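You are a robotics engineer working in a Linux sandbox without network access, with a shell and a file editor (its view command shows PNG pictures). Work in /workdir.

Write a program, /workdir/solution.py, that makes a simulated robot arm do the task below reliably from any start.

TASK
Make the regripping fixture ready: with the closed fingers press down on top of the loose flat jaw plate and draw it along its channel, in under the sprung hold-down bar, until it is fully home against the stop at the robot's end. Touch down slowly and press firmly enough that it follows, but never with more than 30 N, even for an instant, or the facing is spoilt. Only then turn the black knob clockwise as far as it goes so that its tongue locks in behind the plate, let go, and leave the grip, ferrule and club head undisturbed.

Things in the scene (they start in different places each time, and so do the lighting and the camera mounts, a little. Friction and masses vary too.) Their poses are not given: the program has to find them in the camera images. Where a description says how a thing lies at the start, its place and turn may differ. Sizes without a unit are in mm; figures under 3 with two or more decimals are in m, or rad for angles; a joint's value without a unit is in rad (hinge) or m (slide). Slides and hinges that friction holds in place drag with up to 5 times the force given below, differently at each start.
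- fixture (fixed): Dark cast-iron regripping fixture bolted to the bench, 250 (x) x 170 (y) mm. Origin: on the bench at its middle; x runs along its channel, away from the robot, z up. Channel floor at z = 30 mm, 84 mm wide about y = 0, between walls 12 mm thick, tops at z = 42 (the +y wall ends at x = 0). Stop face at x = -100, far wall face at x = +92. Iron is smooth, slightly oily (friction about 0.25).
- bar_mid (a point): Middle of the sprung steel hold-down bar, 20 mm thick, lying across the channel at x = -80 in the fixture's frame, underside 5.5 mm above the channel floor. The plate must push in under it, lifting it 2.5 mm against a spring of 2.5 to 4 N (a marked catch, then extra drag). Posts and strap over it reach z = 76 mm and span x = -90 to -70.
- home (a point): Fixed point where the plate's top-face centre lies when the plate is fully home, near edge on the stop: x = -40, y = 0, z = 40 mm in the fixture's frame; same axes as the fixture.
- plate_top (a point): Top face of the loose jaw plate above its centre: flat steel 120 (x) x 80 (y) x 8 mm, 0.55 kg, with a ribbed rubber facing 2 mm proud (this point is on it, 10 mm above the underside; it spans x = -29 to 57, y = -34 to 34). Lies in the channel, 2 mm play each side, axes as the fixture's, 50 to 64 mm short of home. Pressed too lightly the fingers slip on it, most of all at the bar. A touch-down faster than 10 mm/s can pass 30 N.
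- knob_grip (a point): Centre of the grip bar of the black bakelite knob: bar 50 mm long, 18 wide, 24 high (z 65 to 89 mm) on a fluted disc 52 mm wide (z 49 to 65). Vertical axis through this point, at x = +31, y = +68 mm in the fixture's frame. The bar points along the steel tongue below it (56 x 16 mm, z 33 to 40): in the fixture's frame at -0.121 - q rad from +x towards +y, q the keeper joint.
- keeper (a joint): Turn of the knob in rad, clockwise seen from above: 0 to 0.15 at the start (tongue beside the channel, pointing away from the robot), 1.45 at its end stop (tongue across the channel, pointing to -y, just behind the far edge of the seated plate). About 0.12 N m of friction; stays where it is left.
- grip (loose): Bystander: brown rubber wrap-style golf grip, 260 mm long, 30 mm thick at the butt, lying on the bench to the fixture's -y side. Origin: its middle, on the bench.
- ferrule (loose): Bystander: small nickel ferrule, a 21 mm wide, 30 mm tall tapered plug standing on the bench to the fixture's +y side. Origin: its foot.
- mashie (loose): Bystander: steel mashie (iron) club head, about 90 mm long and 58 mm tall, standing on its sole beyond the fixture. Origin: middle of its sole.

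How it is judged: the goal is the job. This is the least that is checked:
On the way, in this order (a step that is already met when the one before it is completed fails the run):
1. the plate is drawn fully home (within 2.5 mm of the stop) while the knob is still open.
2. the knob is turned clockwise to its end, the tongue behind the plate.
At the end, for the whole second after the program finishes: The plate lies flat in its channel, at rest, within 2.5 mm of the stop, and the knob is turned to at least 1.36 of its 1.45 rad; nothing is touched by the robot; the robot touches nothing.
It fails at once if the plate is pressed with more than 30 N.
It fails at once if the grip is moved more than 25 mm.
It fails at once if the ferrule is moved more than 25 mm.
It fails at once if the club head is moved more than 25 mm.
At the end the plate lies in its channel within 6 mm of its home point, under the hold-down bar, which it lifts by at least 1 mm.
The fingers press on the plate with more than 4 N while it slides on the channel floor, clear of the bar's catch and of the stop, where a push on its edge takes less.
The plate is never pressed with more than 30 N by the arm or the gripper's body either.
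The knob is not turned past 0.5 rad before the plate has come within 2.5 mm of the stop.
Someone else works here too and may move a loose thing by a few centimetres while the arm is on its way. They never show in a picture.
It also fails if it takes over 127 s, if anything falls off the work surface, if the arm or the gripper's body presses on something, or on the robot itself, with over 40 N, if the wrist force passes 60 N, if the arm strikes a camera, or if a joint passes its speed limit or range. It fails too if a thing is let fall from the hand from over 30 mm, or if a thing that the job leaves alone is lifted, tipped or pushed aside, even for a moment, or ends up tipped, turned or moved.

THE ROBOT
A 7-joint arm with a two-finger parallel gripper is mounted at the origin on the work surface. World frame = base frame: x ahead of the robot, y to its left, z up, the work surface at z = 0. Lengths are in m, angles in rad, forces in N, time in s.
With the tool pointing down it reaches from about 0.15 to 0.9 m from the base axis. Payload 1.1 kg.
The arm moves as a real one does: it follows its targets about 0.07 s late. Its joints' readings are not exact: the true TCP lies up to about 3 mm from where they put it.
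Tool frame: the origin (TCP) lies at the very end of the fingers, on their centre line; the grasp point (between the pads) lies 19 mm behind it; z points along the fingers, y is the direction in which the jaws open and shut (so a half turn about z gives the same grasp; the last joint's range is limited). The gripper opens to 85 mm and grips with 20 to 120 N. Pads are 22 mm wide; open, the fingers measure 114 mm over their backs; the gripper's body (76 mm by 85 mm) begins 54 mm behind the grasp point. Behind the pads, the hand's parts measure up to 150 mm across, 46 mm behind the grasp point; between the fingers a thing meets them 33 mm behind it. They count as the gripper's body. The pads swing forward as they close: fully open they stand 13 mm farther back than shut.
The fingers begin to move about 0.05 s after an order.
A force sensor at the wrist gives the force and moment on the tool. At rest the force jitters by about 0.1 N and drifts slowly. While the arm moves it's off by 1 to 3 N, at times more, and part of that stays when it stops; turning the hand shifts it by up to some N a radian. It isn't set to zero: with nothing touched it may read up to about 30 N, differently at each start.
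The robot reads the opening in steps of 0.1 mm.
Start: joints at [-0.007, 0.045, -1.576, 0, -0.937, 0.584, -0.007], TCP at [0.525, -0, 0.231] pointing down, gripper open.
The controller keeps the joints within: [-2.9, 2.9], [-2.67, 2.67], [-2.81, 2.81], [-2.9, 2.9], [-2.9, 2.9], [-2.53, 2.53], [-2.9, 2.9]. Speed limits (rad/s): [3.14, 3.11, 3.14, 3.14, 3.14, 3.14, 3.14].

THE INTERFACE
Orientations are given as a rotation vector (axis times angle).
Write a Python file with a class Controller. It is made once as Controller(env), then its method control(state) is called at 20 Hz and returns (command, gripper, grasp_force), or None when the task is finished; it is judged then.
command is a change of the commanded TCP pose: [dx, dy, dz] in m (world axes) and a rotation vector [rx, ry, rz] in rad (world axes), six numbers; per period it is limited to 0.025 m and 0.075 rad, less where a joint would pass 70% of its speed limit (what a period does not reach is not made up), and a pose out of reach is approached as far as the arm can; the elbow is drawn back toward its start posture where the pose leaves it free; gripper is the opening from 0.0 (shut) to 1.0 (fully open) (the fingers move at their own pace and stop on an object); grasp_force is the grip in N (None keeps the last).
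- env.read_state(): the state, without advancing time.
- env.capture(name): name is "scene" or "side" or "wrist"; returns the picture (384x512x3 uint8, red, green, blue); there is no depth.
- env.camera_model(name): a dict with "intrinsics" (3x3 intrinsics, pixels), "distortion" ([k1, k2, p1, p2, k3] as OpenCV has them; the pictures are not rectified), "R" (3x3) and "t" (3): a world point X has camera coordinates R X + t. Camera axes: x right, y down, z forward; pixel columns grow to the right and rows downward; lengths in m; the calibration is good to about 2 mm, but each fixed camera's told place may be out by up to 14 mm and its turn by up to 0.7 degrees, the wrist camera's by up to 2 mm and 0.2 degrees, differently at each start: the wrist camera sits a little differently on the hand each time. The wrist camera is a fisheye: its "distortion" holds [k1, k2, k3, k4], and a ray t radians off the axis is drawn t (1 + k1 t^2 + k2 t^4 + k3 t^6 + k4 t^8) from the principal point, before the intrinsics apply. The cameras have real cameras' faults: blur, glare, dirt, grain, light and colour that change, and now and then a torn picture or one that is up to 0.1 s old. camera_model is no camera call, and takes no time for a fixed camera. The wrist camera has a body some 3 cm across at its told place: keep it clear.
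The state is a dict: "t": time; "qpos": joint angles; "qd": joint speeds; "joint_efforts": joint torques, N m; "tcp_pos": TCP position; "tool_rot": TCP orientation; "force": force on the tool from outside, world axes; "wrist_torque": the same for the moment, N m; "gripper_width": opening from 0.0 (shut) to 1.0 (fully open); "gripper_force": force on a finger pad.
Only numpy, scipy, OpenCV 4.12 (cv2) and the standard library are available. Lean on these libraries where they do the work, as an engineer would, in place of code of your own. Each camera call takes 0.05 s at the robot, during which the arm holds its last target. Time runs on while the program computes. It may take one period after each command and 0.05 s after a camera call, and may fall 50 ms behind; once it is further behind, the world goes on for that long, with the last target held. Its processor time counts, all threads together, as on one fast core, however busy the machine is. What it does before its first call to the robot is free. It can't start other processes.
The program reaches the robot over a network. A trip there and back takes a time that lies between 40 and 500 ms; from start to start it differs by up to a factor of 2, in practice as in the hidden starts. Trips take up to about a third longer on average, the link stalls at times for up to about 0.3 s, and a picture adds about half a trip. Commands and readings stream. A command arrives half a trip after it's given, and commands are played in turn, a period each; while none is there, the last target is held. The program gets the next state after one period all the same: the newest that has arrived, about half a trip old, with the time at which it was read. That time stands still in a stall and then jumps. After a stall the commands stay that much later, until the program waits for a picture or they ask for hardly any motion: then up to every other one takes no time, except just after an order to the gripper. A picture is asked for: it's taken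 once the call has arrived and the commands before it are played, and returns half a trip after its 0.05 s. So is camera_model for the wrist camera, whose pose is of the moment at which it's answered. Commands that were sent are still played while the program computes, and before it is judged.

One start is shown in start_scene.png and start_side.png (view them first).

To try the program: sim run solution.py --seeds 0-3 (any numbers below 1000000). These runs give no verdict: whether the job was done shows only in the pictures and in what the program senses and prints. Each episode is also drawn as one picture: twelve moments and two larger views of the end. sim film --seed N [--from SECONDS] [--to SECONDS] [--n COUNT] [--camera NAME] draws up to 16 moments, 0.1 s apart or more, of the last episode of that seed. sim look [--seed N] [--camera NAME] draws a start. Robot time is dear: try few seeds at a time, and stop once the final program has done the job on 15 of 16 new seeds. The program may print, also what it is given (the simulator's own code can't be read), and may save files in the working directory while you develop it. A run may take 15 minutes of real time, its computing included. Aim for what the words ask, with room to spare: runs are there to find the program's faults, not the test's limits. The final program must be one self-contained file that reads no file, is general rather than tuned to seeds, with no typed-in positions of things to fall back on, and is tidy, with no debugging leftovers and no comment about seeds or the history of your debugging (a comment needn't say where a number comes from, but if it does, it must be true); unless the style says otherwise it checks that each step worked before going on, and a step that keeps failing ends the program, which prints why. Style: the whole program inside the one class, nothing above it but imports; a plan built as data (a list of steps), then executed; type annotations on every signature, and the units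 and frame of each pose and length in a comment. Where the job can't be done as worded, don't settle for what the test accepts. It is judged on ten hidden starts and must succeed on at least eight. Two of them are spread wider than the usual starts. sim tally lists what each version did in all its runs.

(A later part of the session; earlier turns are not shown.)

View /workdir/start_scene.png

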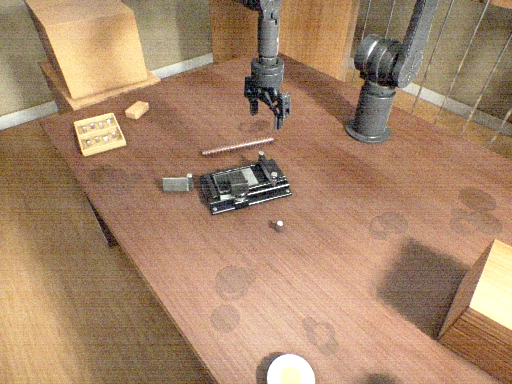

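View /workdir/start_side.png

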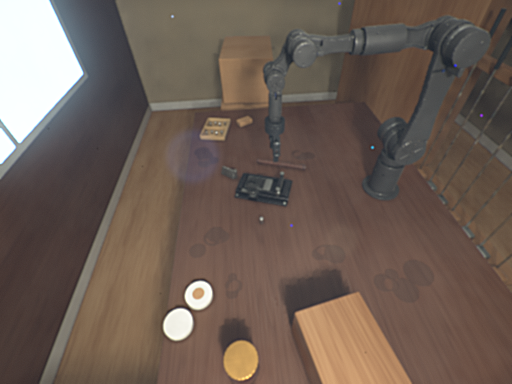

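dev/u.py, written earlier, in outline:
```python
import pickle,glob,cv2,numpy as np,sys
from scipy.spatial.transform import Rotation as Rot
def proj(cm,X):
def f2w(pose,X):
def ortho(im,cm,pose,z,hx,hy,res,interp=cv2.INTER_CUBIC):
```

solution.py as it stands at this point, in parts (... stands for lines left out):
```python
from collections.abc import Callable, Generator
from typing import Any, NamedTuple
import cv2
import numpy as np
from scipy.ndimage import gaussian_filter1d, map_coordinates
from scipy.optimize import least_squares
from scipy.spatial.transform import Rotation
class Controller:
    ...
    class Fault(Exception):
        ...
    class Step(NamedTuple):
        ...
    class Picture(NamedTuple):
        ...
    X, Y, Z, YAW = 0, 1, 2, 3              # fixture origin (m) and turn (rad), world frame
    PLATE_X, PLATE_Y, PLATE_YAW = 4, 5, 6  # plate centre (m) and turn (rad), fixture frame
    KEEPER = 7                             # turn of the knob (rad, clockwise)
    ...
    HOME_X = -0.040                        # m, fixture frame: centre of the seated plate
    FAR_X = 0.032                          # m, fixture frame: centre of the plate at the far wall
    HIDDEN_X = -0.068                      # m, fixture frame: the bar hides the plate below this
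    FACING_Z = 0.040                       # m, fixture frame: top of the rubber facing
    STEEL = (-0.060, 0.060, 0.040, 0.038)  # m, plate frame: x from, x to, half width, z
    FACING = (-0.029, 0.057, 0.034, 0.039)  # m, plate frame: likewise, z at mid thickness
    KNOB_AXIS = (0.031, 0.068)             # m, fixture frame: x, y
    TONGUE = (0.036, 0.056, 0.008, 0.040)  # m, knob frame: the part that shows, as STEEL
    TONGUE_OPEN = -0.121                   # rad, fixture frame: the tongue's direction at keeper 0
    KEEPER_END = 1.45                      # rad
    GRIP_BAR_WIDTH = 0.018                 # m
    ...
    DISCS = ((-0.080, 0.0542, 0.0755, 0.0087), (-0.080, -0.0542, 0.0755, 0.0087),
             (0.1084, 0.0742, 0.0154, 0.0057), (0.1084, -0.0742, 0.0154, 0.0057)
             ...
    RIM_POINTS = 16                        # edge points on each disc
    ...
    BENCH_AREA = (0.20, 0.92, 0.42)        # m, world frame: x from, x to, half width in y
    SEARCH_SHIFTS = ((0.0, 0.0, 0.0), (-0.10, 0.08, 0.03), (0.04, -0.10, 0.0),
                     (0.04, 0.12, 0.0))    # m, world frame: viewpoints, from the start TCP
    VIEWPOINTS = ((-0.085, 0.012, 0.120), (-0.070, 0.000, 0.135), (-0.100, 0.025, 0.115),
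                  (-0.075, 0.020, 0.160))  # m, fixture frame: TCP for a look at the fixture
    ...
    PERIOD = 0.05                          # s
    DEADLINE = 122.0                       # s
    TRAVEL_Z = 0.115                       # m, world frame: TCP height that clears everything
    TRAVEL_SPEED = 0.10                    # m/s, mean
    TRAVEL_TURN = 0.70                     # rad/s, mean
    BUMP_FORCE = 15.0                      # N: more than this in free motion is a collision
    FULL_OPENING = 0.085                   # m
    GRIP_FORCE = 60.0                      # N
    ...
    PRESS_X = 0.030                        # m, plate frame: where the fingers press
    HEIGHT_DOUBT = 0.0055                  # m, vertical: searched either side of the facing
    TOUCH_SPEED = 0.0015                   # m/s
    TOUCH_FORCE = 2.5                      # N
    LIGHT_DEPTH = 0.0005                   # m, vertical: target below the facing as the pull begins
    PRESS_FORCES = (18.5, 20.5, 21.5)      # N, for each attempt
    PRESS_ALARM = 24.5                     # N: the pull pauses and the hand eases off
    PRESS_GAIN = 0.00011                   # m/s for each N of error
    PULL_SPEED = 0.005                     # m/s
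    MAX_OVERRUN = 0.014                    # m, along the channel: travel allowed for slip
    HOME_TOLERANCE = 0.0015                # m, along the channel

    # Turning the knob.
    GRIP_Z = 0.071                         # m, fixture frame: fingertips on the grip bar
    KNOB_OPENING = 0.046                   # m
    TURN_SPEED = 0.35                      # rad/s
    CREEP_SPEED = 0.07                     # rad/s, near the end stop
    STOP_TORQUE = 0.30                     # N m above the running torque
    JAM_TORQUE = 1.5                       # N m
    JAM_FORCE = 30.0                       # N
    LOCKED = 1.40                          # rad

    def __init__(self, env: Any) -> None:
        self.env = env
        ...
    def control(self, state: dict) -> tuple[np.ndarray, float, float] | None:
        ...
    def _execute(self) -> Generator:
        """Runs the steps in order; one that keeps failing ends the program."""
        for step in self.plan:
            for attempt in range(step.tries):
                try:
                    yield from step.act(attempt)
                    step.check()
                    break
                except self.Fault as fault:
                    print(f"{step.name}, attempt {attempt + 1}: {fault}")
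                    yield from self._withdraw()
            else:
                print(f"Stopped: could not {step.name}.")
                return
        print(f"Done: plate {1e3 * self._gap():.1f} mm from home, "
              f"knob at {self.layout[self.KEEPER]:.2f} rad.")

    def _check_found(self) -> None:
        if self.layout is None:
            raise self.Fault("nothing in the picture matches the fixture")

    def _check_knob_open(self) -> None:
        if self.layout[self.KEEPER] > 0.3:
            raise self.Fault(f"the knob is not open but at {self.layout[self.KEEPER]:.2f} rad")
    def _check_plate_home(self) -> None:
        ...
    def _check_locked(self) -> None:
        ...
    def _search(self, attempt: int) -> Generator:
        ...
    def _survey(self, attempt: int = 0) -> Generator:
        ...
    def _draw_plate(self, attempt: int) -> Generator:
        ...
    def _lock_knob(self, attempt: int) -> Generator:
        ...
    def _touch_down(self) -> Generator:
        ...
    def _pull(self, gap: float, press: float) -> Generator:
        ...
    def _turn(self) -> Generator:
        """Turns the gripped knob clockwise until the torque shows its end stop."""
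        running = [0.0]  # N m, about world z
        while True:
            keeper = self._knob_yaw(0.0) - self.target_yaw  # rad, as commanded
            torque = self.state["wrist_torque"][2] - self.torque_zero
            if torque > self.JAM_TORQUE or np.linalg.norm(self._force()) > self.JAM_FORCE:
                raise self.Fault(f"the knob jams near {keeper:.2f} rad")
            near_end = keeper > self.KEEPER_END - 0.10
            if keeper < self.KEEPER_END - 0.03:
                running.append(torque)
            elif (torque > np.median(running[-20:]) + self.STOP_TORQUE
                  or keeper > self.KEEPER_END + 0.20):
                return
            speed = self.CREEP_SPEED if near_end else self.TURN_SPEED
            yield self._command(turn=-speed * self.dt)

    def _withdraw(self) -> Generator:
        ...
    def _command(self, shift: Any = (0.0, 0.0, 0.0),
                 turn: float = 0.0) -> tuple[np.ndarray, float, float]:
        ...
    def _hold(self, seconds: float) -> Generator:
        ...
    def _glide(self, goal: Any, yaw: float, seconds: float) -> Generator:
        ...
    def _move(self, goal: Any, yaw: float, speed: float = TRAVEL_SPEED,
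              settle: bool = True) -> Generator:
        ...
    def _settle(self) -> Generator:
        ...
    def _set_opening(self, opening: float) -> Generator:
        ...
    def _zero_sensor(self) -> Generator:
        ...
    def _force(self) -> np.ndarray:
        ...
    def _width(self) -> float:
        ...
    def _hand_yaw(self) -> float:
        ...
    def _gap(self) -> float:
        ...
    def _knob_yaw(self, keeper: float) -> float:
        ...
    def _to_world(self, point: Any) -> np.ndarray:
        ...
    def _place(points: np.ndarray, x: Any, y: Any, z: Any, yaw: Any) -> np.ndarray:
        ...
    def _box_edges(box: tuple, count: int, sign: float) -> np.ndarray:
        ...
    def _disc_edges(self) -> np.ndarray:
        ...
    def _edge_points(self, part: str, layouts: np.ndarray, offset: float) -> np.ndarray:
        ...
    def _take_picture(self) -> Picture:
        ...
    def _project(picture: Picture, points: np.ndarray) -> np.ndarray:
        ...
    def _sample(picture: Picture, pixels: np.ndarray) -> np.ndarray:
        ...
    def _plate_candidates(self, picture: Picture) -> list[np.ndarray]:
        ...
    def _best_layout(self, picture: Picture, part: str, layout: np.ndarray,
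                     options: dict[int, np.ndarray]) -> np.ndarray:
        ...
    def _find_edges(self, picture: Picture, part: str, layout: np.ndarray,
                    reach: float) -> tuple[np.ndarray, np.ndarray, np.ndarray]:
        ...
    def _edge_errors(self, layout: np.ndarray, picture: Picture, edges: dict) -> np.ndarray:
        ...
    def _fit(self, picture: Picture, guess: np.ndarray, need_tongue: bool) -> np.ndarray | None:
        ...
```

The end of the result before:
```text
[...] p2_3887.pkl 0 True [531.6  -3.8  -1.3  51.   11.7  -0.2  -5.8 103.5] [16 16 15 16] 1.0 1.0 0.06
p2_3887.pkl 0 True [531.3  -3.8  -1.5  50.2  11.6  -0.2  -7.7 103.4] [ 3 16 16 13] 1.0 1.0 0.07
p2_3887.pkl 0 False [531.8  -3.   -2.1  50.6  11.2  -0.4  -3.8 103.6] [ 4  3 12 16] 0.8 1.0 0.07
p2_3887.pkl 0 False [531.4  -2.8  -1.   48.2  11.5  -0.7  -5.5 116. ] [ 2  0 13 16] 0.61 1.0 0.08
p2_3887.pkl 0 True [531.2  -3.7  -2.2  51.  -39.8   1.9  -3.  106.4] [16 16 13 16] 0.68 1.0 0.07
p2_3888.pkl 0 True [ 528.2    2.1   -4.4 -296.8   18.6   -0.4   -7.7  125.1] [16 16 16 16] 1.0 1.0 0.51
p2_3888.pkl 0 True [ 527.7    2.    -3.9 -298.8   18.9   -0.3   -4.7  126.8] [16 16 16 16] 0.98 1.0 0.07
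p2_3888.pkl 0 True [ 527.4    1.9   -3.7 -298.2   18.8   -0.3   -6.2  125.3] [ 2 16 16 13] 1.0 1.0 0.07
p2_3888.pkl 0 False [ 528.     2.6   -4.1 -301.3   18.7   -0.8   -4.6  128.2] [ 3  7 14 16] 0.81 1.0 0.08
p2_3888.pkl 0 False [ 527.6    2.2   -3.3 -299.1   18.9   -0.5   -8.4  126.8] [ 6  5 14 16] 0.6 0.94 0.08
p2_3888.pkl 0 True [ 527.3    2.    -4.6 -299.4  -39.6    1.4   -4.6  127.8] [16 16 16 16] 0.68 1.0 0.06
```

```bash
cd /workdir; cat > dev/tail.py <<'E'


import pickle, os, time
_Base = Controller
class Controller(_Base):
    def __init__(self, env):
        self.log=[]; self.shots=[]; self.tag=''; self.fits=[]
        super().__init__(env)
    def _take_picture(self):
        p=super()._take_picture(); self.shots.append(('wrist',cv2.cvtColor(p.grey.astype('u1'),cv2.COLOR_GRAY2RGB),p.camera,self.state)); return p
    def _fit(self,p,g,need_tongue):
        r=super()._fit(p,g,need_tongue); print('fit',round(self.state['t'],1),None if r is None else ' '.join('%.1f'%v for v in r*1e3)); self.fits.append(r); return r
    def control(self,s):
        c=super().control(s)
        g=self.program; names=[]
        while g is not None and getattr(g,'gi_frame',None): names.append(g.gi_code.co_name); g=g.gi_yieldfrom
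        self.log.append((s,self.target.copy(),self.target_yaw,names,self.force_zero,self.torque_zero))
        if c is None:
            F=[(l[0]['force']-l[4]) for l in self.log if set(l[3])&{'_pull','_touch_down'}]
            K=[l for l in self.log if '_turn' in l[3]]
            if F: print('peak Fz %.1f |F| %.1f'%(max(f[2] for f in F),max(np.linalg.norm(f) for f in F)),'facing_z %.1f'%(self.facing_z*1e3))
            if K: print('turn |F| %.1f Mz med %.2f max %.2f'%(max(np.linalg.norm(l[0]['force']-l[4]) for l in K),np.median([l[0]['wrist_torque'][2]-l[5] for l in K]),max(l[0]['wrist_torque'][2]-l[5] for l in K)))
            n='r_%d_%d'%(time.time(),os.getpid()); print(n)
            pickle.dump((self.shots,self.log,self.fits),open('/workdir/data/%s.pkl'%n,'wb'))
        return c
E
cat > dev/lg.py <<'E'
from u import *
np.set_printoptions(suppress=True,linewidth=170)
sh,log,fits=pickle.load(open(glob.glob('data/*'+sys.argv[1]+'*')[0],'rb')); L=[f for f in fits if f is not None][1]
Rz=Rot.from_euler('z',L[3]).as_matrix(); o=np.array([L[0],L[1],0]); want=set(sys.argv[2].split(','))
for s,p,yaw,n,f0,m0 in log[::int(sys.argv[3])]:
    if want&set(n):
        x=Rot.from_rotvec(s['tool_rot']).apply([1,0,0])
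        print('/'.join(n[2:]),round(s['t'],2),((p-o)@Rz*1e3).round(1),((s['tcp_pos']-o)@Rz*1e3).round(1),((s['force']-f0)@Rz).round(1),'q %.3f %.3f M %.2f w %.1f'%(L[3]-.121-yaw,L[3]-.121-np.arctan2(x[1],x[0]),s['wrist_torque'][2]-m0,s['gripper_width']*85))
E
cat solution.py dev/tail.py > dev/logged.py; sim run dev/logged.py --seeds 0-1
```

```text
seed 0: ran (55.47 s, 0.7 s of it while the program computed)
  peaks (forces smoothed over 0.04 s; joint_speed as a share of its limit): {'wrist_N': 20.85, 'joint_speed': 0.33}
  printed:
    fit 0.0 622.5 -33.5 -1.6 -344.2 21.8 0.9 2.5 79.7
    fit 3.1 621.8 -33.1 -1.8 -345.4 21.7 0.8 4.0 77.2
    fit 34.9 622.1 -33.1 -2.7 -345.2 -40.0 1.8 -0.3 78.4
    fit 53.0 621.9 -33.2 -1.8 -344.2 -39.9 2.0 -0.4 1450.0
    Done: plate 0.1 mm from home, knob at 1.45 rad.
    peak Fz 18.9 |F| 21.3 facing_z 38.1
    turn |F| 15.4 Mz med 0.31 max 0.47
    r_1799219786_5996
seed 1: ran (55.57 s, 0.68 s of it while the program computed)
  peaks (forces smoothed over 0.04 s; joint_speed as a share of its limit): {'wrist_N': 20.35, 'joint_speed': 0.36}
  printed:
    fit 0.0 586.8 64.2 -1.8 307.3 14.7 -0.1 -0.5 84.0
    fit 3.4 586.1 63.4 -1.7 308.2 14.5 -0.3 -0.9 80.1
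    fit 33.6 586.1 63.3 -2.7 307.4 -39.7 -1.7 -0.5 76.1
    fit 52.6 586.5 63.5 -1.9 308.1 -39.8 -1.8 0.5 1446.0
    Done: plate 0.2 mm from home, knob at 1.45 rad.
    peak Fz 18.7 |F| 20.4 facing_z 38.2
    turn |F| 16.2 Mz med 0.19 max 0.45
    r_1799219785_5997
seed 0 drawn, picture: /workdir/pics/film_7_0.png
seed 1 drawn, picture: /workdir/pics/film_7_1.png
2 run
```

```bash
cd /workdir; python3 dev/lg.py 5997 _touch_down,_pull,_withdraw,_lock_knob 6
```

View /workdir/pics/film_7_1.png

```text
_touch_down/_zero_sensor 8.04 [44.5 -0.3 45.5] [44.9 -0.4 46. ] [-0.8 -6.4 -2.5] q -0.121 -0.121 M -0.11 w 0.0
_touch_down 8.33 [44.5 -0.3 45.1] [45.  -0.4 46. ] [0.1 0.  0. ] q -0.121 -0.121 M -0.00 w 0.0
_touch_down 8.64 [44.5 -0.3 44.7] [45.1 -0.5 46. ] [-0.1  0.1  0.1] q -0.121 -0.121 M -0.01 w 0.0
_touch_down 8.93 [44.5 -0.3 44.3] [45.  -0.5 46. ] [-0.4  0.2  0. ] q -0.121 -0.121 M 0.01 w 0.0
_touch_down 9.22 [44.5 -0.3 43.8] [44.8 -0.4 45.2] [ 0.1  0.1 -0. ] q -0.121 -0.121 M 0.01 w 0.0
_touch_down 9.53 [44.5 -0.3 43.3] [44.8 -0.3 44.9] [-0.3  0.1 -0.1] q -0.121 -0.121 M 0.02 w 0.0
_touch_down 9.84 [44.5 -0.3 42.9] [44.9 -0.3 44.6] [-0.2  0.2  0.1] q -0.121 -0.121 M -0.01 w 0.0
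_touch_down 10.15 [44.5 -0.3 42.4] [45.  -0.3 44.1] [-0.1  0.2  0. ] q -0.121 -0.121 M 0.01 w 0.0
_touch_down 10.43 [44.5 -0.3 42. ] [45.  -0.3 43.8] [-0.   0.1  0.3] q -0.121 -0.121 M 0.01 w 0.0
_touch_down 10.72 [44.5 -0.3 41.6] [45.1 -0.5 43.5] [-0.1 -0.  -0.3] q -0.121 -0.121 M 0.01 w 0.0
_touch_down 11.04 [44.5 -0.3 41.1] [44.6 -0.4 42.7] [-0.2 -0.  -0.2] q -0.121 -0.121 M 0.01 w 0.0
_touch_down 11.36 [44.5 -0.3 40.6] [44.4 -0.4 42.2] [0.1 0.1 0.1] q -0.121 -0.121 M 0.00 w 0.0
_touch_down 11.64 [44.5 -0.3 40.2] [44.6 -0.4 41.8] [ 0.1 -0.  -0.2] q -0.121 -0.121 M -0.00 w 0.0
_touch_down 11.92 [44.5 -0.3 39.8] [44.8 -0.4 41.2] [-0.4  0.2 -0.2] q -0.121 -0.121 M 0.01 w 0.0
_touch_down 12.19 [44.5 -0.3 39.4] [44.8 -0.4 40.9] [-0.1  0.1 -0.1] q -0.121 -0.121 M -0.00 w 0.0
_touch_down 12.56 [44.5 -0.3 38.8] [44.8 -0.4 40.4] [ 0.1 -0.  -0.1] q -0.121 -0.121 M -0.01 w 0.0
_touch_down 12.75 [44.5 -0.3 38.5] [44.8 -0.4 40.1] [-0.4  0.1  0. ] q -0.121 -0.121 M 0.01 w 0.0
_touch_down 13.12 [44.5 -0.3 38. ] [44.8 -0.4 39.5] [0.1 0.1 0.1] q -0.121 -0.121 M -0.00 w 0.0
_touch_down 13.42 [44.5 -0.3 37.6] [44.8 -0.4 39.2] [-0.1  0.2  0. ] q -0.121 -0.121 M 0.01 w 0.0
_touch_down 13.76 [44.5 -0.3 37.1] [44.8 -0.4 38.6] [-0.2  0.2  0.1] q -0.121 -0.121 M 0.01 w 0.0
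_touch_down 14.04 [44.5 -0.3 36.7] [44.8 -0.4 38.2] [-0.   0.2  0.2] q -0.121 -0.121 M 0.00 w 0.0
_touch_down/_glide 14.32 [44.5 -0.3 36.7] [44.8 -0.4 38.2] [-1.4  0.3  3.8] q -0.121 -0.121 M -0.00 w 0.0
_touch_down/_hold 14.64 [44.5 -0.3 37.7] [44.8 -0.4 38.1] [-2.2  0.8  7.9] q -0.121 -0.121 M 0.01 w 0.0
_touch_down/_hold 14.93 [44.5 -0.3 37.7] [44.8 -0.4 38.1] [-2.3  0.9  9. ] q -0.121 -0.121 M 0.03 w 0.0
_pull 15.24 [42.9 -0.3 37.7] [44.8 -0.4 38.1] [-2.   0.8  8.9] q -0.121 -0.121 M -0.00 w 0.0
_pull 15.5 [41.6 -0.3 37.7] [44.8 -0.4 38.1] [-2.2  0.5  8.7] q -0.121 -0.121 M -0.00 w 0.0
_pull 15.85 [39.9 -0.3 37.7] [44.8 -0.5 38. ] [-1.6  2.5 17.7] q -0.121 -0.121 M 0.00 w 0.0
_pull 16.15 [38.4 -0.3 37.7] [44.8 -0.5 38.1] [ 1.4  2.6 15.2] q -0.121 -0.121 M 0.01 w 0.0
_pull 16.45 [36.9 -0.3 37.7] [44.7 -0.5 38.1] [ 3.9  1.7 12.6] q -0.121 -0.120 M 0.01 w 0.0
_pull 16.72 [35.5 -0.3 37.7] [43.9 -0.8 38.1] [ 4.1  1.2 12.4] q -0.121 -0.119 M -0.00 w 0.0
_pull 17.05 [33.9 -0.3 37.5] [42.6 -1.  38.1] [ 4.1  0.4 12.2] q -0.121 -0.119 M -0.00 w 0.0
_pull 17.34 [32.4 -0.3 37.2] [41.5 -1.  38.1] [ 4.   0.3 11.5] q -0.121 -0.119 M 0.01 w 0.0
_pull 17.64 [31.2 -0.3 37.1] [40.2 -1.1 38.1] [ 4.3  0.5 12.4] q -0.121 -0.119 M -0.01 w 0.0
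_pull 17.96 [29.6 -0.3 36.9] [39.1 -1.2 38.1] [ 4.5  0.7 12.8] q -0.121 -0.119 M 0.00 w 0.0
_pull 18.23 [28.2 -0.3 36.7] [38.1 -1.3 38.1] [ 4.5  0.3 13.9] q -0.121 -0.119 M -0.01 w 0.0
_pull 18.53 [26.7 -0.3 36.6] [37.1 -1.3 38.1] [ 4.7  0.5 14.6] q -0.121 -0.119 M -0.01 w 0.0
_pull 18.77 [25.5 -0.3 36.5] [36.2 -1.4 38.1] [ 5.1  0.7 14.6] q -0.121 -0.119 M -0.01 w 0.0
_pull 19.12 [23.8 -0.3 36.3] [34.9 -1.4 38.1] [ 4.7  0.4 14.7] q -0.121 -0.119 M 0.01 w 0.0
_pull 19.38 [22.5 -0.3 36.2] [34.  -1.5 38.1] [ 4.9  0.2 15.1] q -0.121 -0.119 M 0.01 w 0.0
_pull 19.75 [20.7 -0.3 36.1] [32.4 -1.6 38.1] [ 4.9  0.3 15.6] q -0.121 -0.119 M 0.01 w 0.0
_pull 20.02 [19.4 -0.3 36. ] [31.3 -1.6 38.1] [ 5.1  0.4 15.8] q -0.121 -0.119 M -0.01 w 0.0
_pull 20.34 [17.7 -0.3 35.9] [30.  -1.7 38.1] [ 5.3  0.5 16.1] q -0.121 -0.119 M 0.02 w 0.0
_pull 20.62 [16.3 -0.3 35.9] [28.7 -1.7 38.1] [ 5.1 -0.  16.1] q -0.121 -0.119 M 0.01 w 0.0
_pull 20.91 [14.9 -0.3 35.8] [27.5 -1.8 38.1] [ 5.1  0.1 16.5] q -0.121 -0.119 M 0.01 w 0.0
_pull 21.2 [13.5 -0.3 35.8] [26.2 -1.8 38.1] [ 5.6  0.3 16.8] q -0.121 -0.119 M -0.00 w 0.0
_pull 21.56 [11.7 -0.3 35.7] [24.3 -1.8 38.1] [ 5.5  0.2 17.3] q -0.121 -0.119 M -0.01 w 0.0
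_pull 21.85 [10.2 -0.3 35.7] [22.7 -1.9 38.1] [ 5.6  0.3 17.5] q -0.121 -0.119 M 0.01 w 0.0
_pull 22.15 [ 8.7 -0.3 35.6] [21.2 -1.9 38.2] [ 5.5  0.3 17.6] q -0.121 -0.119 M 0.01 w 0.0
_pull 22.44 [ 7.2 -0.3 35.6] [19.8 -1.9 38.1] [ 5.8  0.1 17.8] q -0.121 -0.119 M 0.01 w 0.0
_pull 22.68 [ 6.  -0.3 35.6] [18.7 -1.9 38.1] [ 5.7  0.1 18. ] q -0.121 -0.119 M 0.02 w 0.0
_pull 22.98 [ 4.5 -0.3 35.6] [17.2 -1.9 38.1] [ 5.8  0.2 18.1] q -0.121 -0.119 M 0.01 w 0.0
_pull 23.33 [ 2.9 -0.3 35.5] [16.7 -2.  38.2] [ 8.   0.9 16.2] q -0.121 -0.119 M 0.01 w 0.0
_pull 23.64 [ 1.4 -0.3 35.4] [15.9 -2.  38.2] [ 9.4  0.8 14.8] q -0.121 -0.119 M 0.02 w 0.0
_pull 23.94 [-0.1 -0.3 35.3] [14.3 -2.1 38.2] [ 9.3  0.5 15.3] q -0.121 -0.119 M 0.01 w 0.0
_pull 24.21 [-1.5 -0.3 35.2] [13.1 -2.2 38.2] [ 8.3  0.5 16.2] q -0.121 -0.119 M 0.01 w 0.0
_pull 24.52 [-3.  -0.3 35.1] [11.3 -2.2 38.2] [ 8.2  0.3 16.8] q -0.121 -0.119 M 0.02 w 0.0
_pull 24.77 [-4.3 -0.3 35.1] [10.  -2.2 38.2] [ 7.7  0.1 17.6] q -0.121 -0.119 M 0.02 w 0.0
_pull 25.14 [-6.1 -0.3 35.1] [ 8.4 -2.2 38.2] [ 7.9  0.1 18.2] q -0.121 -0.119 M 0.02 w 0.0
_pull 25.4 [-7.4 -0.3 35.1] [ 7.2 -2.2 38.2] [ 7.7  0.2 18.1] q -0.121 -0.119 M -0.00 w 0.0
_pull 25.74 [-9.  -0.3 35.1] [ 5.7 -2.3 38.2] [ 7.7  0.1 18. ] q -0.121 -0.119 M 0.01 w 0.0
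_pull 26.03 [-10.5  -0.3  35. ] [ 4.4 -2.3 38.2] [ 7.6  0.1 18.4] q -0.121 -0.119 M 0.01 w 0.0
_pull 26.33 [-12.   -0.3  35. ] [ 2.8 -2.3 38.2] [ 8.   0.1 18.3] q -0.121 -0.119 M 0.01 w 0.0
_pull 26.65 [-13.6  -0.3  35. ] [ 1.2 -2.3 38.2] [ 7.7  0.1 18.6] q -0.121 -0.119 M 0.02 w 0.0
_pull 26.96 [-14.8  -0.3  35. ] [-0.3 -2.3 38.2] [ 7.6  0.1 18.4] q -0.121 -0.119 M 0.03 w 0.0
_pull 27.14 [-15.8  -0.3  35. ] [-1.2 -2.3 38.2] [ 7.6  0.1 18.2] q -0.121 -0.119 M 0.02 w 0.0
_pull 27.52 [-17.4  -0.3  35. ] [-2.8 -2.3 38.2] [ 7.6  0.3 18.5] q -0.121 -0.119 M 0.01 w 0.0
_pull 27.8 [-18.8  -0.3  35. ] [-4.1 -2.3 38.2] [ 7.8  0.3 18.1] q -0.121 -0.119 M 0.02 w 0.0
_pull 28.12 [-20.4  -0.3  35. ] [-5.5 -2.3 38.2] [ 7.9  0.1 18.5] q -0.121 -0.119 M 0.01 w 0.0
_pull 28.43 [-21.9  -0.3  35. ] [-6.8 -2.4 38.2] [ 7.6  0.1 18.3] q -0.121 -0.119 M 0.01 w 0.0
_pull 28.68 [-23.2  -0.3  35. ] [-8.2 -2.4 38.2] [ 7.9  0.5 18.4] q -0.121 -0.119 M 0.01 w 0.0
_pull 29.06 [-25.   -0.3  35. ] [-9.6 -2.4 38.2] [10.4  1.1 16.1] q -0.121 -0.119 M 0.01 w 0.0
_pull 29.35 [-26.5  -0.3  34.9] [-9.7 -2.4 38.3] [13.1  0.9 13.6] q -0.121 -0.120 M 0.03 w 0.0
_withdraw/_glide 29.54 [-27.2  -0.3  34.8] [-10.7  -2.4  38.3] [11.3  0.8 15.7] q -0.121 -0.120 M 0.00 w -0.0
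_withdraw/_glide 29.94 [-26.   -0.4  35.7] [-12.3  -2.5  38.3] [13.8  1.1 14.3] q -0.121 -0.119 M -0.00 w -0.0
_withdraw/_glide 30.24 [-23.3  -0.8  37.7] [-13.1  -2.6  38.3] [11.1  1.4 16.2] q -0.121 -0.119 M 0.01 w -0.0
_withdraw/_glide 30.5 [-20.3  -1.2  40. ] [-13.1  -2.6  38.3] [11.   1.2 16.5] q -0.121 -0.119 M 0.03 w -0.0
_withdraw/_glide 30.84 [-18.   -1.5  41.7] [-17.   -1.8  38.4] [ 4.9 -1.2  5.7] q -0.121 -0.119 M 0.00 w -0.0
_withdraw/_glide 31.14 [-17.3  -1.6  42.6] [-21.8  -0.7  38.6] [-0.5  0.2 -0.5] q -0.121 -0.119 M 0.02 w 0.0
_withdraw/_glide 31.43 [-17.3  -1.6  62.1] [-18.   -1.5  41.8] [-0.1 -0.   0.2] q -0.121 -0.120 M -0.00 w 0.0
_withdraw/_glide 31.68 [-17.3  -1.6  95.1] [-17.1  -1.7  42.9] [-0.1  0.2 -0.4] q -0.121 -0.120 M 0.02 w 0.0
_withdraw/_glide 32.05 [-17.3  -1.6 114.6] [-17.8  -1.9  64.8] [-0.4  0.1 -0.6] q -0.121 -0.120 M 0.02 w 0.0
_move 35.01 [-74.7  16.9 119.6] [-84.6  11.8 120.7] [-0.2 -0.1  0.1] q -0.103 -0.121 M 0.01 w 0.0
_move 35.24 [-40.9  33.3 118.1] [-84.6  11.8 120.7] [-0.2  0.2  0.1] q -0.046 -0.121 M 0.01 w 0.0
_move 35.61 [ -0.   52.9 116.3] [-72.4  17.6 118.5] [-0.5 -0.5  0.4] q 0.024 -0.094 M 0.02 w 44.2
_move 35.93 [ 27.3  66.1 115.2] [-33.4  36.1 117.3] [1.6 0.8 0.2] q 0.070 -0.038 M 0.00 w 46.0
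_move/_settle 36.23 [ 31.   67.9 115. ] [ -3.3  50.7 116.9] [-0.1  0.1 -0.6] q 0.077 0.019 M -0.00 w 46.0
_move/_settle 36.53 [ 31.   67.9 115. ] [ 26.6  65.3 115.5] [ 0.1  0.6 -0. ] q 0.077 0.069 M -0.00 w 46.0
_move/_settle 36.82 [ 31.   67.9 115. ] [ 31.4  67.6 115.5] [-0.2 -0.  -0.3] q 0.077 0.077 M 0.00 w 46.0
_move 37.1 [ 31.   67.9 113. ] [ 31.3  67.6 115.5] [-0.1 -0.1  0.3] q 0.077 0.077 M -0.00 w 46.0
_move 37.42 [ 31.   67.9 105.7] [ 31.4  67.6 115.5] [-0.2  0.2 -0.1] q 0.077 0.077 M 0.01 w 46.0
_move 37.73 [31.  67.9 95. ] [ 31.6  67.6 115.1] [-0.2  0.3  0.2] q 0.077 0.077 M 0.01 w 46.0
_move 38.02 [31.  67.9 83.6] [ 32.4  67.6 108.8] [-0.5 -0.1  0.2] q 0.077 0.077 M 0.01 w 46.0
_move 38.3 [31.  67.9 74.3] [31.5 67.6 98. ] [-0.3 -0.   0.1] q 0.077 0.077 M 0.02 w 46.0
_move 38.64 [31.  67.9 69.5] [31.4 67.6 84.7] [-0.1  0.3 -0.1] q 0.077 0.077 M 0.01 w 46.0
_move/_settle 38.85 [31.  67.9 69.2] [31.4 67.6 77.8] [ 0.2 -0.4 -0.1] q 0.077 0.077 M 0.00 w 46.0
_move/_settle 39.23 [31.  67.9 69.2] [31.4 67.7 70.4] [0.  0.1 0.3] q 0.077 0.077 M 0.01 w 46.0
_zero_sensor 39.42 [31.  67.9 69.2] [31.4 67.6 69.9] [-0.2  0.1 -0.1] q 0.077 0.077 M 0.00 w 46.0
_set_opening 39.83 [31.  67.9 69.2] [31.5 67.6 69.9] [-0.1  0.2  0.1] q 0.077 0.077 M 0.01 w 46.0
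_set_opening 40.12 [31.  67.9 69.2] [31.5 67.6 69.9] [-0.1  0.   0.3] q 0.077 0.077 M 0.00 w 46.0
_set_opening 40.42 [31.  67.9 69.2] [31.6 67.6 70.1] [-4.7 -2.2 14.1] q 0.077 0.077 M -0.09 w 16.5
_set_opening 40.66 [31.  67.9 69.2] [31.6 67.6 70.1] [-4.8 -2.4 14.2] q 0.077 0.077 M -0.08 w 16.5
_turn 41.04 [31.  67.9 69.2] [31.6 67.5 70.1] [-4.9 -2.1 14.6] q 0.205 0.077 M -0.08 w 16.5
_turn 41.32 [31.  67.9 69.2] [31.6 67.6 70.1] [-4.8 -2.2 14.4] q 0.302 0.079 M 0.06 w 16.5
_turn 41.62 [31.  67.9 69.2] [31.6 67.6 70.1] [-4.7 -2.3 14. ] q 0.404 0.197 M 0.16 w 16.5
_turn 41.86 [31.  67.9 69.2] [31.6 67.6 70.1] [-5.1 -2.  14.2] q 0.485 0.272 M 0.16 w 16.5
_turn 42.17 [31.  67.9 69.2] [31.6 67.6 70.1] [-4.6 -1.6 14.4] q 0.584 0.387 M 0.17 w 16.5
_turn 42.5 [31.  67.9 69.2] [31.6 67.6 70.1] [-4.3 -1.6 14. ] q 0.692 0.482 M 0.16 w 16.5
_turn 42.84 [31.  67.9 69.2] [31.6 67.6 70.1] [-4.1 -0.9 13.9] q 0.812 0.597 M 0.17 w 16.5
_turn 43.06 [31.  67.9 69.2] [31.6 67.6 70.1] [-4.4 -0.8 13.7] q 0.888 0.674 M 0.18 w 16.5
_turn 43.39 [31.  67.9 69.2] [31.6 67.6 70.1] [-3.8 -0.8 13.8] q 1.004 0.800 M 0.20 w 16.5
_turn 43.7 [31.  67.9 69.2] [31.6 67.6 70.1] [-3.8 -0.6 13.5] q 1.112 0.869 M 0.19 w 16.5
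_turn 44.02 [31.  67.9 69.2] [31.6 67.6 70.1] [-3.1  0.1 13.5] q 1.226 0.991 M 0.20 w 16.5
_turn 44.27 [31.  67.9 69.2] [31.6 67.6 70.1] [-3.4  0.3 12.9] q 1.314 1.082 M 0.23 w 16.5
_turn 44.63 [31.  67.9 69.2] [31.7 67.6 70.1] [-2.6  0.3 12.9] q 1.380 1.215 M 0.23 w 16.5
_turn 44.93 [31.  67.9 69.2] [31.7 67.6 70.1] [-2.3  0.1 12.5] q 1.401 1.304 M 0.24 w 16.5
_turn 45.23 [31.  67.9 69.2] [31.7 67.6 70.1] [-2.4 -0.  12.6] q 1.421 1.375 M 0.24 w 16.5
_turn 45.52 [31.  67.9 69.2] [31.7 67.6 70.1] [-2.1  0.3 12.5] q 1.441 1.396 M 0.23 w 16.5
_turn 45.82 [31.  67.9 69.2] [31.7 67.6 70.1] [-2.2 -0.1 12.6] q 1.462 1.416 M 0.25 w 16.5
_turn 46.07 [31.  67.9 69.2] [31.7 67.6 70.1] [-2.5  0.3 12.4] q 1.479 1.436 M 0.22 w 16.5
_turn 46.33 [31.  67.9 69.2] [31.7 67.6 70.1] [-2.6  0.6 12.4] q 1.497 1.453 M 0.45 w 16.5
_withdraw/_hold 46.71 [31.  67.9 69.2] [31.7 67.6 70.1] [-2.3 -0.2 12.4] q 1.497 1.471 M 1.43 w 16.5
_withdraw/_glide 47.03 [31.  67.9 69.2] [31.7 67.6 70.1] [-2.4  0.2 13.1] q 1.488 1.486 M 1.92 w 16.5
_withdraw/_set_opening 47.32 [31.  67.9 69.2] [31.7 67.6 70.1] [-2.4 -0.1 13.3] q 1.479 1.487 M 1.92 w 16.5
_withdraw/_set_opening 47.6 [31.  67.9 69.2] [31.7 67.6 70.1] [-2.3  0.  13. ] q 1.479 1.480 M 1.66 w 16.5
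_withdraw/_set_opening 47.9 [31.  67.9 69.2] [31.9 67.6 69.7] [-0.7 -0.1 -0.1] q 1.479 1.477 M 0.11 w 28.5
_withdraw/_set_opening 48.19 [31.  67.9 69.2] [31.6 67.7 69.6] [-0.2  0.1  0.1] q 1.479 1.478 M 0.10 w 46.0
_withdraw/_glide 48.48 [31.  67.9 69.5] [31.3 67.9 69.5] [-0.3 -0.   0.3] q 1.479 1.479 M 0.11 w 46.0
_withdraw/_glide 48.8 [31.  67.9 81.7] [31.1 67.9 69.5] [-0.2  0.   0.3] q 1.479 1.479 M 0.10 w 46.0
_withdraw/_glide 49.13 [ 31.   67.9 102.5] [30.7 67.9 69.5] [-0.3 -0.3  0.2] q 1.479 1.479 M 0.12 w 46.0
_withdraw/_glide 49.39 [ 31.   67.9 114.7] [30.2 68.  79.7] [-0.4 -0.2 -0.1] q 1.479 1.479 M 0.11 w 46.0
_survey/_move 49.67 [ 27.7  66.3 115.1] [ 31.6  67.8 102.1] [-1.  -0.5 -0.8] q 1.433 1.479 M 0.10 w 46.0
_survey/_move 50.02 [ 15.4  60.4 115.7] [ 31.7  67.8 115.8] [-0.5  0.3  0.1] q 1.264 1.479 M 0.12 w 46.0
_survey/_move 50.27 [ -3.9  51.1 116.5] [ 31.4  67.8 117.3] [-0.1  0.  -0.1] q 0.998 1.453 M 0.11 w 20.3
_survey/_move 50.63 [-27.   39.9 117.5] [ 17.7  61.8 118.6] [0.3 0.3 0.3] q 0.679 1.267 M 0.09 w 0.0
_survey/_move 50.92 [-50.1  28.8 118.5] [ -0.2  53.1 119.4] [0.6 0.1 0.7] q 0.361 1.020 M 0.06 w 0.0
_survey/_move 51.18 [-69.4  19.5 119.3] [-20.5  43.3 120.4] [-0.1  0.4 -0.3] q 0.095 0.741 M 0.05 w 0.0
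_survey/_move 51.52 [-81.6  13.6 119.9] [-47.   30.4 121.6] [ 0.2 -1.2  0.3] q -0.074 0.377 M 0.00 w 0.0
_survey/_move/_settle 51.83 [-85.  12. 120.] [-66.6  20.8 122.5] [-0.  -0.4  0.8] q -0.120 0.107 M 0.01 w 0.0
_survey/_move/_settle 52.12 [-85.  12. 120.] [-79.1  14.8 123. ] [-0.3 -0.4 -0.1] q -0.120 -0.064 M -0.01 w 0.0
_survey/_move/_settle 52.42 [-85.  12. 120.] [-83.9  12.4 121.9] [0.1 0.1 0.2] q -0.120 -0.121 M -0.00 w 0.0
```

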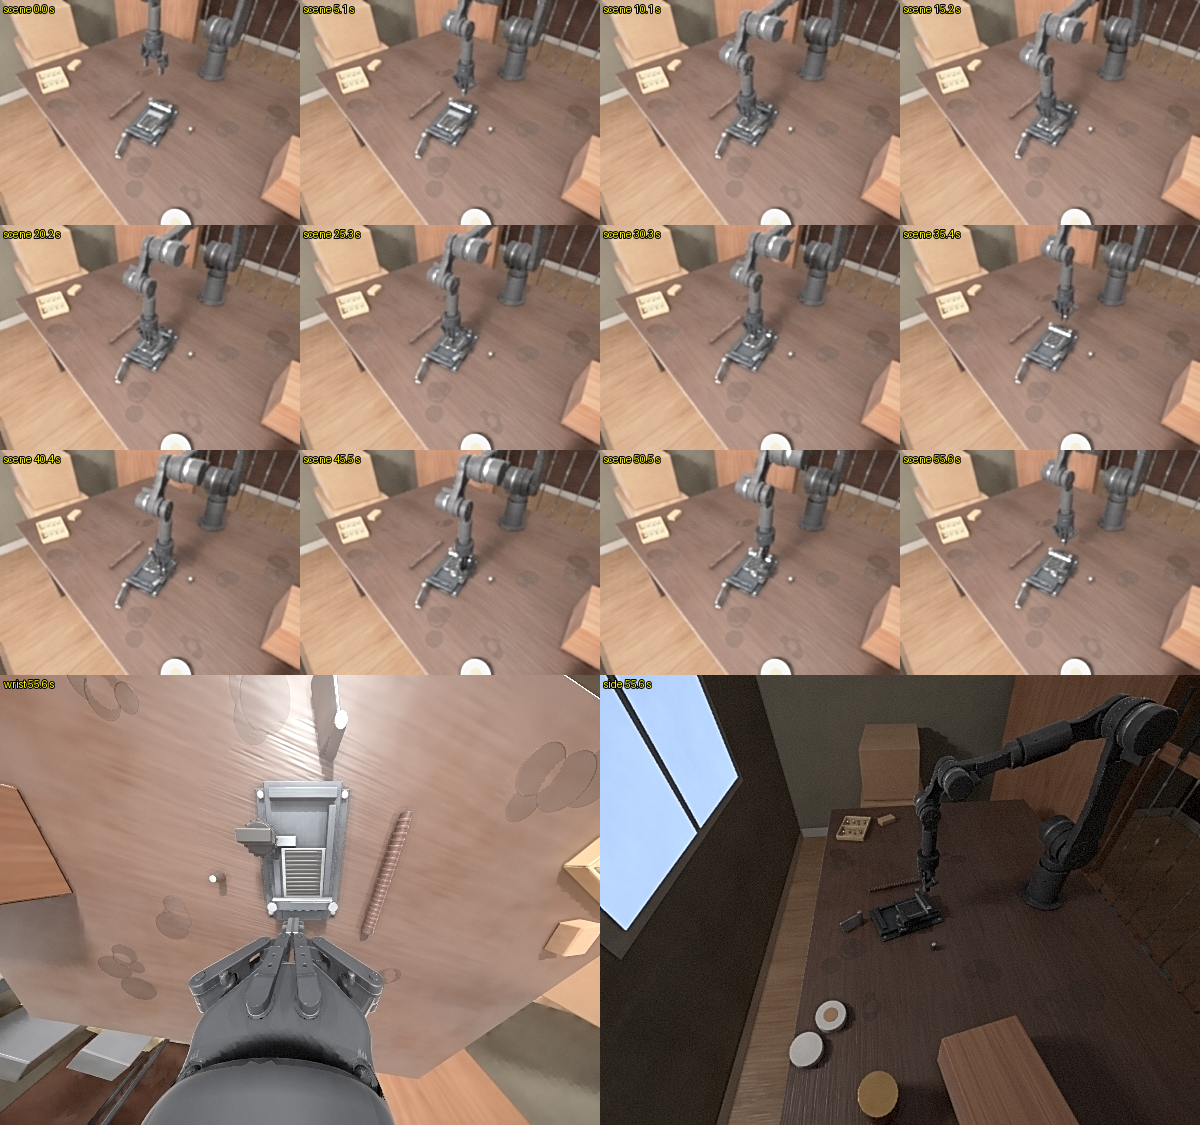

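```bash
cd /workdir; python3 - <<'E'
s=open('solution.py').read()
a=s.index('        for step in self.plan:\n'); b=s.index('    def _check_found')
s=s[:a]+'''        try:
            for step in self.plan:
                yield from self._carry_out(step)
        except self.Fault as fault:
            print(f"Stopped: {fault}.")
            return
        print(f"Done: plate {1e3 * abs(self._gap()):.1f} mm from home, "
              f"knob at {self.layout[self.KEEPER]:.2f} rad.")

    def _carry_out(self, step: Step) -> Generator:
        """Tries a step until its check passes, getting clear of the fixture after a failure."""
        for attempt in range(step.tries):
            try:
                yield from step.act(attempt)
                step.check()
                return
            except self.Fault as fault:
                print(f"{step.name}, attempt {attempt + 1}: {fault}")
                yield from self._withdraw()
        raise self.Fault(f"could not {step.name} in {step.tries} attempts")

'''+s[b:]
s=s.replace("CREEP_SPEED = 0.07 ","CREEP_SPEED = 0.035").replace("STOP_TORQUE = 0.30 ","STOP_TORQUE = 0.25 ").replace("self.KEEPER_END - 0.10","self.KEEPER_END - 0.06")
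s=s.replace("if keeper < self.KEEPER_END - 0.03:","if keeper < self.KEEPER_END - 0.02:")
open('solution.py','w').write(s)
t=open('dev/tail.py').read().replace("K=[l for l in self.log if '_turn' in l[3]]","K=[l for l in self.log if '_turn' in l[3] or {'_lock_knob','_withdraw'}<=set(l[3])]").replace("{'_pull','_touch_down'}]","{'_pull','_touch_down'} or {'_draw_plate','_withdraw'}<=set(l[3])]")
open('dev/tail.py','w').write(t)
E
cat solution.py dev/tail.py > dev/logged.py; sim run dev/logged.py --seeds 10-15
```

```text
seed 10: ran (54.34 s, 0.74 s of it while the program computed)
  peaks (forces smoothed over 0.04 s; joint_speed as a share of its limit): {'wrist_N': 20.38, 'joint_speed': 0.35}
  printed:
    fit 0.0 563.4 -49.9 -3.4 -251.3 17.6 -0.8 1.6 56.8
    fit 3.0 563.5 -49.9 -3.0 -252.1 17.6 -0.8 4.1 60.8
    fit 33.5 563.0 -49.9 -3.9 -251.8 -39.6 -1.4 2.2 59.6
    fit 51.9 564.1 -49.9 -2.7 -251.9 -39.7 -1.4 2.3 1439.4
    Done: plate 0.3 mm from home, knob at 1.44 rad.
    peak Fz 19.1 |F| 20.7 facing_z 38.2
    turn |F| 17.7 Mz med 0.48 max 1.42
    r_1799219862_7720
seed 11: ran (51.97 s, 0.71 s of it while the program computed)
  peaks (forces smoothed over 0.04 s; joint_speed as a share of its limit): {'wrist_N': 20.99, 'joint_speed': 0.34}
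  printed:
    fit 0.0 536.8 -37.3 -3.1 -338.0 12.4 0.8 -3.9 130.1
    fit 3.0 536.4 -36.4 -2.6 -337.5 12.4 0.7 -7.6 140.2
    fit 31.5 535.8 -36.5 -3.8 -337.7 -39.7 1.8 0.7 135.9
    fit 49.7 536.1 -36.4 -3.0 -337.6 -39.7 1.7 -1.7 1441.3
    Done: plate 0.3 mm from home, knob at 1.44 rad.
    peak Fz 19.1 |F| 21.3 facing_z 38.3
    turn |F| 19.7 Mz med 0.41 max 1.30
    r_1799219859_7721
seed 12: ran (52.98 s, 0.73 s of it while the program computed)
  peaks (forces smoothed over 0.04 s; joint_speed as a share of its limit): {'wrist_N': 22.69, 'joint_speed': 0.34}
  printed:
    fit 0.0 645.9 10.6 -0.9 -231.6 15.2 -0.6 -6.5 126.2
    fit 3.0 645.4 10.7 -1.0 -231.5 15.1 -0.8 -7.0 131.7
    fit 32.7 645.1 10.6 -2.2 -232.0 -39.6 1.2 -4.3 126.8
    fit 50.6 645.0 10.5 -1.3 -232.2 -39.7 1.2 -2.5 1448.8
    Done: plate 0.3 mm from home, knob at 1.45 rad.
    peak Fz 18.8 |F| 21.6 facing_z 38.0
    turn |F| 22.6 Mz med 0.40 max 1.33
    r_1799219861_7723
seed 13: ran (53.05 s, 0.74 s of it while the program computed)
  peaks (forces smoothed over 0.04 s; joint_speed as a share of its limit): {'wrist_N': 22.22, 'joint_speed': 0.33}
  printed:
    fit 0.0 620.0 146.9 -1.2 -174.1 11.2 1.0 -3.0 128.9
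    fit 3.8 617.9 147.4 -1.0 -173.8 11.4 1.0 -7.0 132.1
    fit 32.9 617.4 147.3 -2.1 -173.5 -39.8 1.8 -0.2 136.0
    fit 50.6 617.6 147.3 -1.4 -174.3 -39.8 2.0 -1.1 1448.4
    Done: plate 0.2 mm from home, knob at 1.45 rad.
    peak Fz 18.8 |F| 22.4 facing_z 38.1
    turn |F| 20.3 Mz med 0.50 max 1.56
    r_1799219863_7725
seed 14: ran (53.76 s, 0.73 s of it while the program computed)
  peaks (forces smoothed over 0.04 s; joint_speed as a share of its limit): {'wrist_N': 20.69, 'joint_speed': 0.36}
  printed:
    fit 0.0 586.6 3.0 -1.7 244.5 19.2 0.1 1.6 66.3
    fit 3.0 586.3 2.4 -1.7 245.1 19.2 -0.1 5.2 65.4
    fit 33.5 586.2 2.3 -2.3 244.8 -40.0 -0.4 -0.7 67.4
    fit 51.4 586.3 2.2 -1.7 244.5 -39.9 -0.3 -0.7 1448.8
    Done: plate 0.1 mm from home, knob at 1.45 rad.
    peak Fz 19.0 |F| 21.2 facing_z 38.2
    turn |F| 20.6 Mz med 0.22 max 1.16
    r_1799219903_8455
seed 15: ran (58.5 s, 0.65 s of it while the program computed)
  peaks (forces smoothed over 0.04 s; joint_speed as a share of its limit): {'wrist_N': 27.62, 'joint_speed': 0.32}
  printed:
    fit 0.0 561.0 104.7 -1.1 -326.9 18.3 -0.7 -0.3 65.7
    fit 4.1 560.1 104.4 -1.4 -324.8 18.4 -0.7 -5.3 67.4
    fit 35.5 560.6 104.1 -1.9 -326.0 -40.0 1.9 -1.8 69.5
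    fit 55.6 560.9 104.6 -1.2 -324.7 -39.9 1.9 -1.9 1444.7
    Done: plate 0.1 mm from home, knob at 1.44 rad.
    peak Fz 19.4 |F| 21.7 facing_z 38.3
    turn |F| 27.9 Mz med 0.55 max 1.52
    r_1799219907_8560
seed 10 drawn, picture: /workdir/pics/film_13_10.png
seed 11 drawn, picture: /workdir/pics/film_13_11.png
seed 12 drawn, picture: /workdir/pics/film_13_12.png
seed 13 drawn, picture: /workdir/pics/film_13_13.png
seed 14 drawn, picture: /workdir/pics/film_13_14.png
seed 15 drawn, picture: /workdir/pics/film_13_15.png
6 run
```

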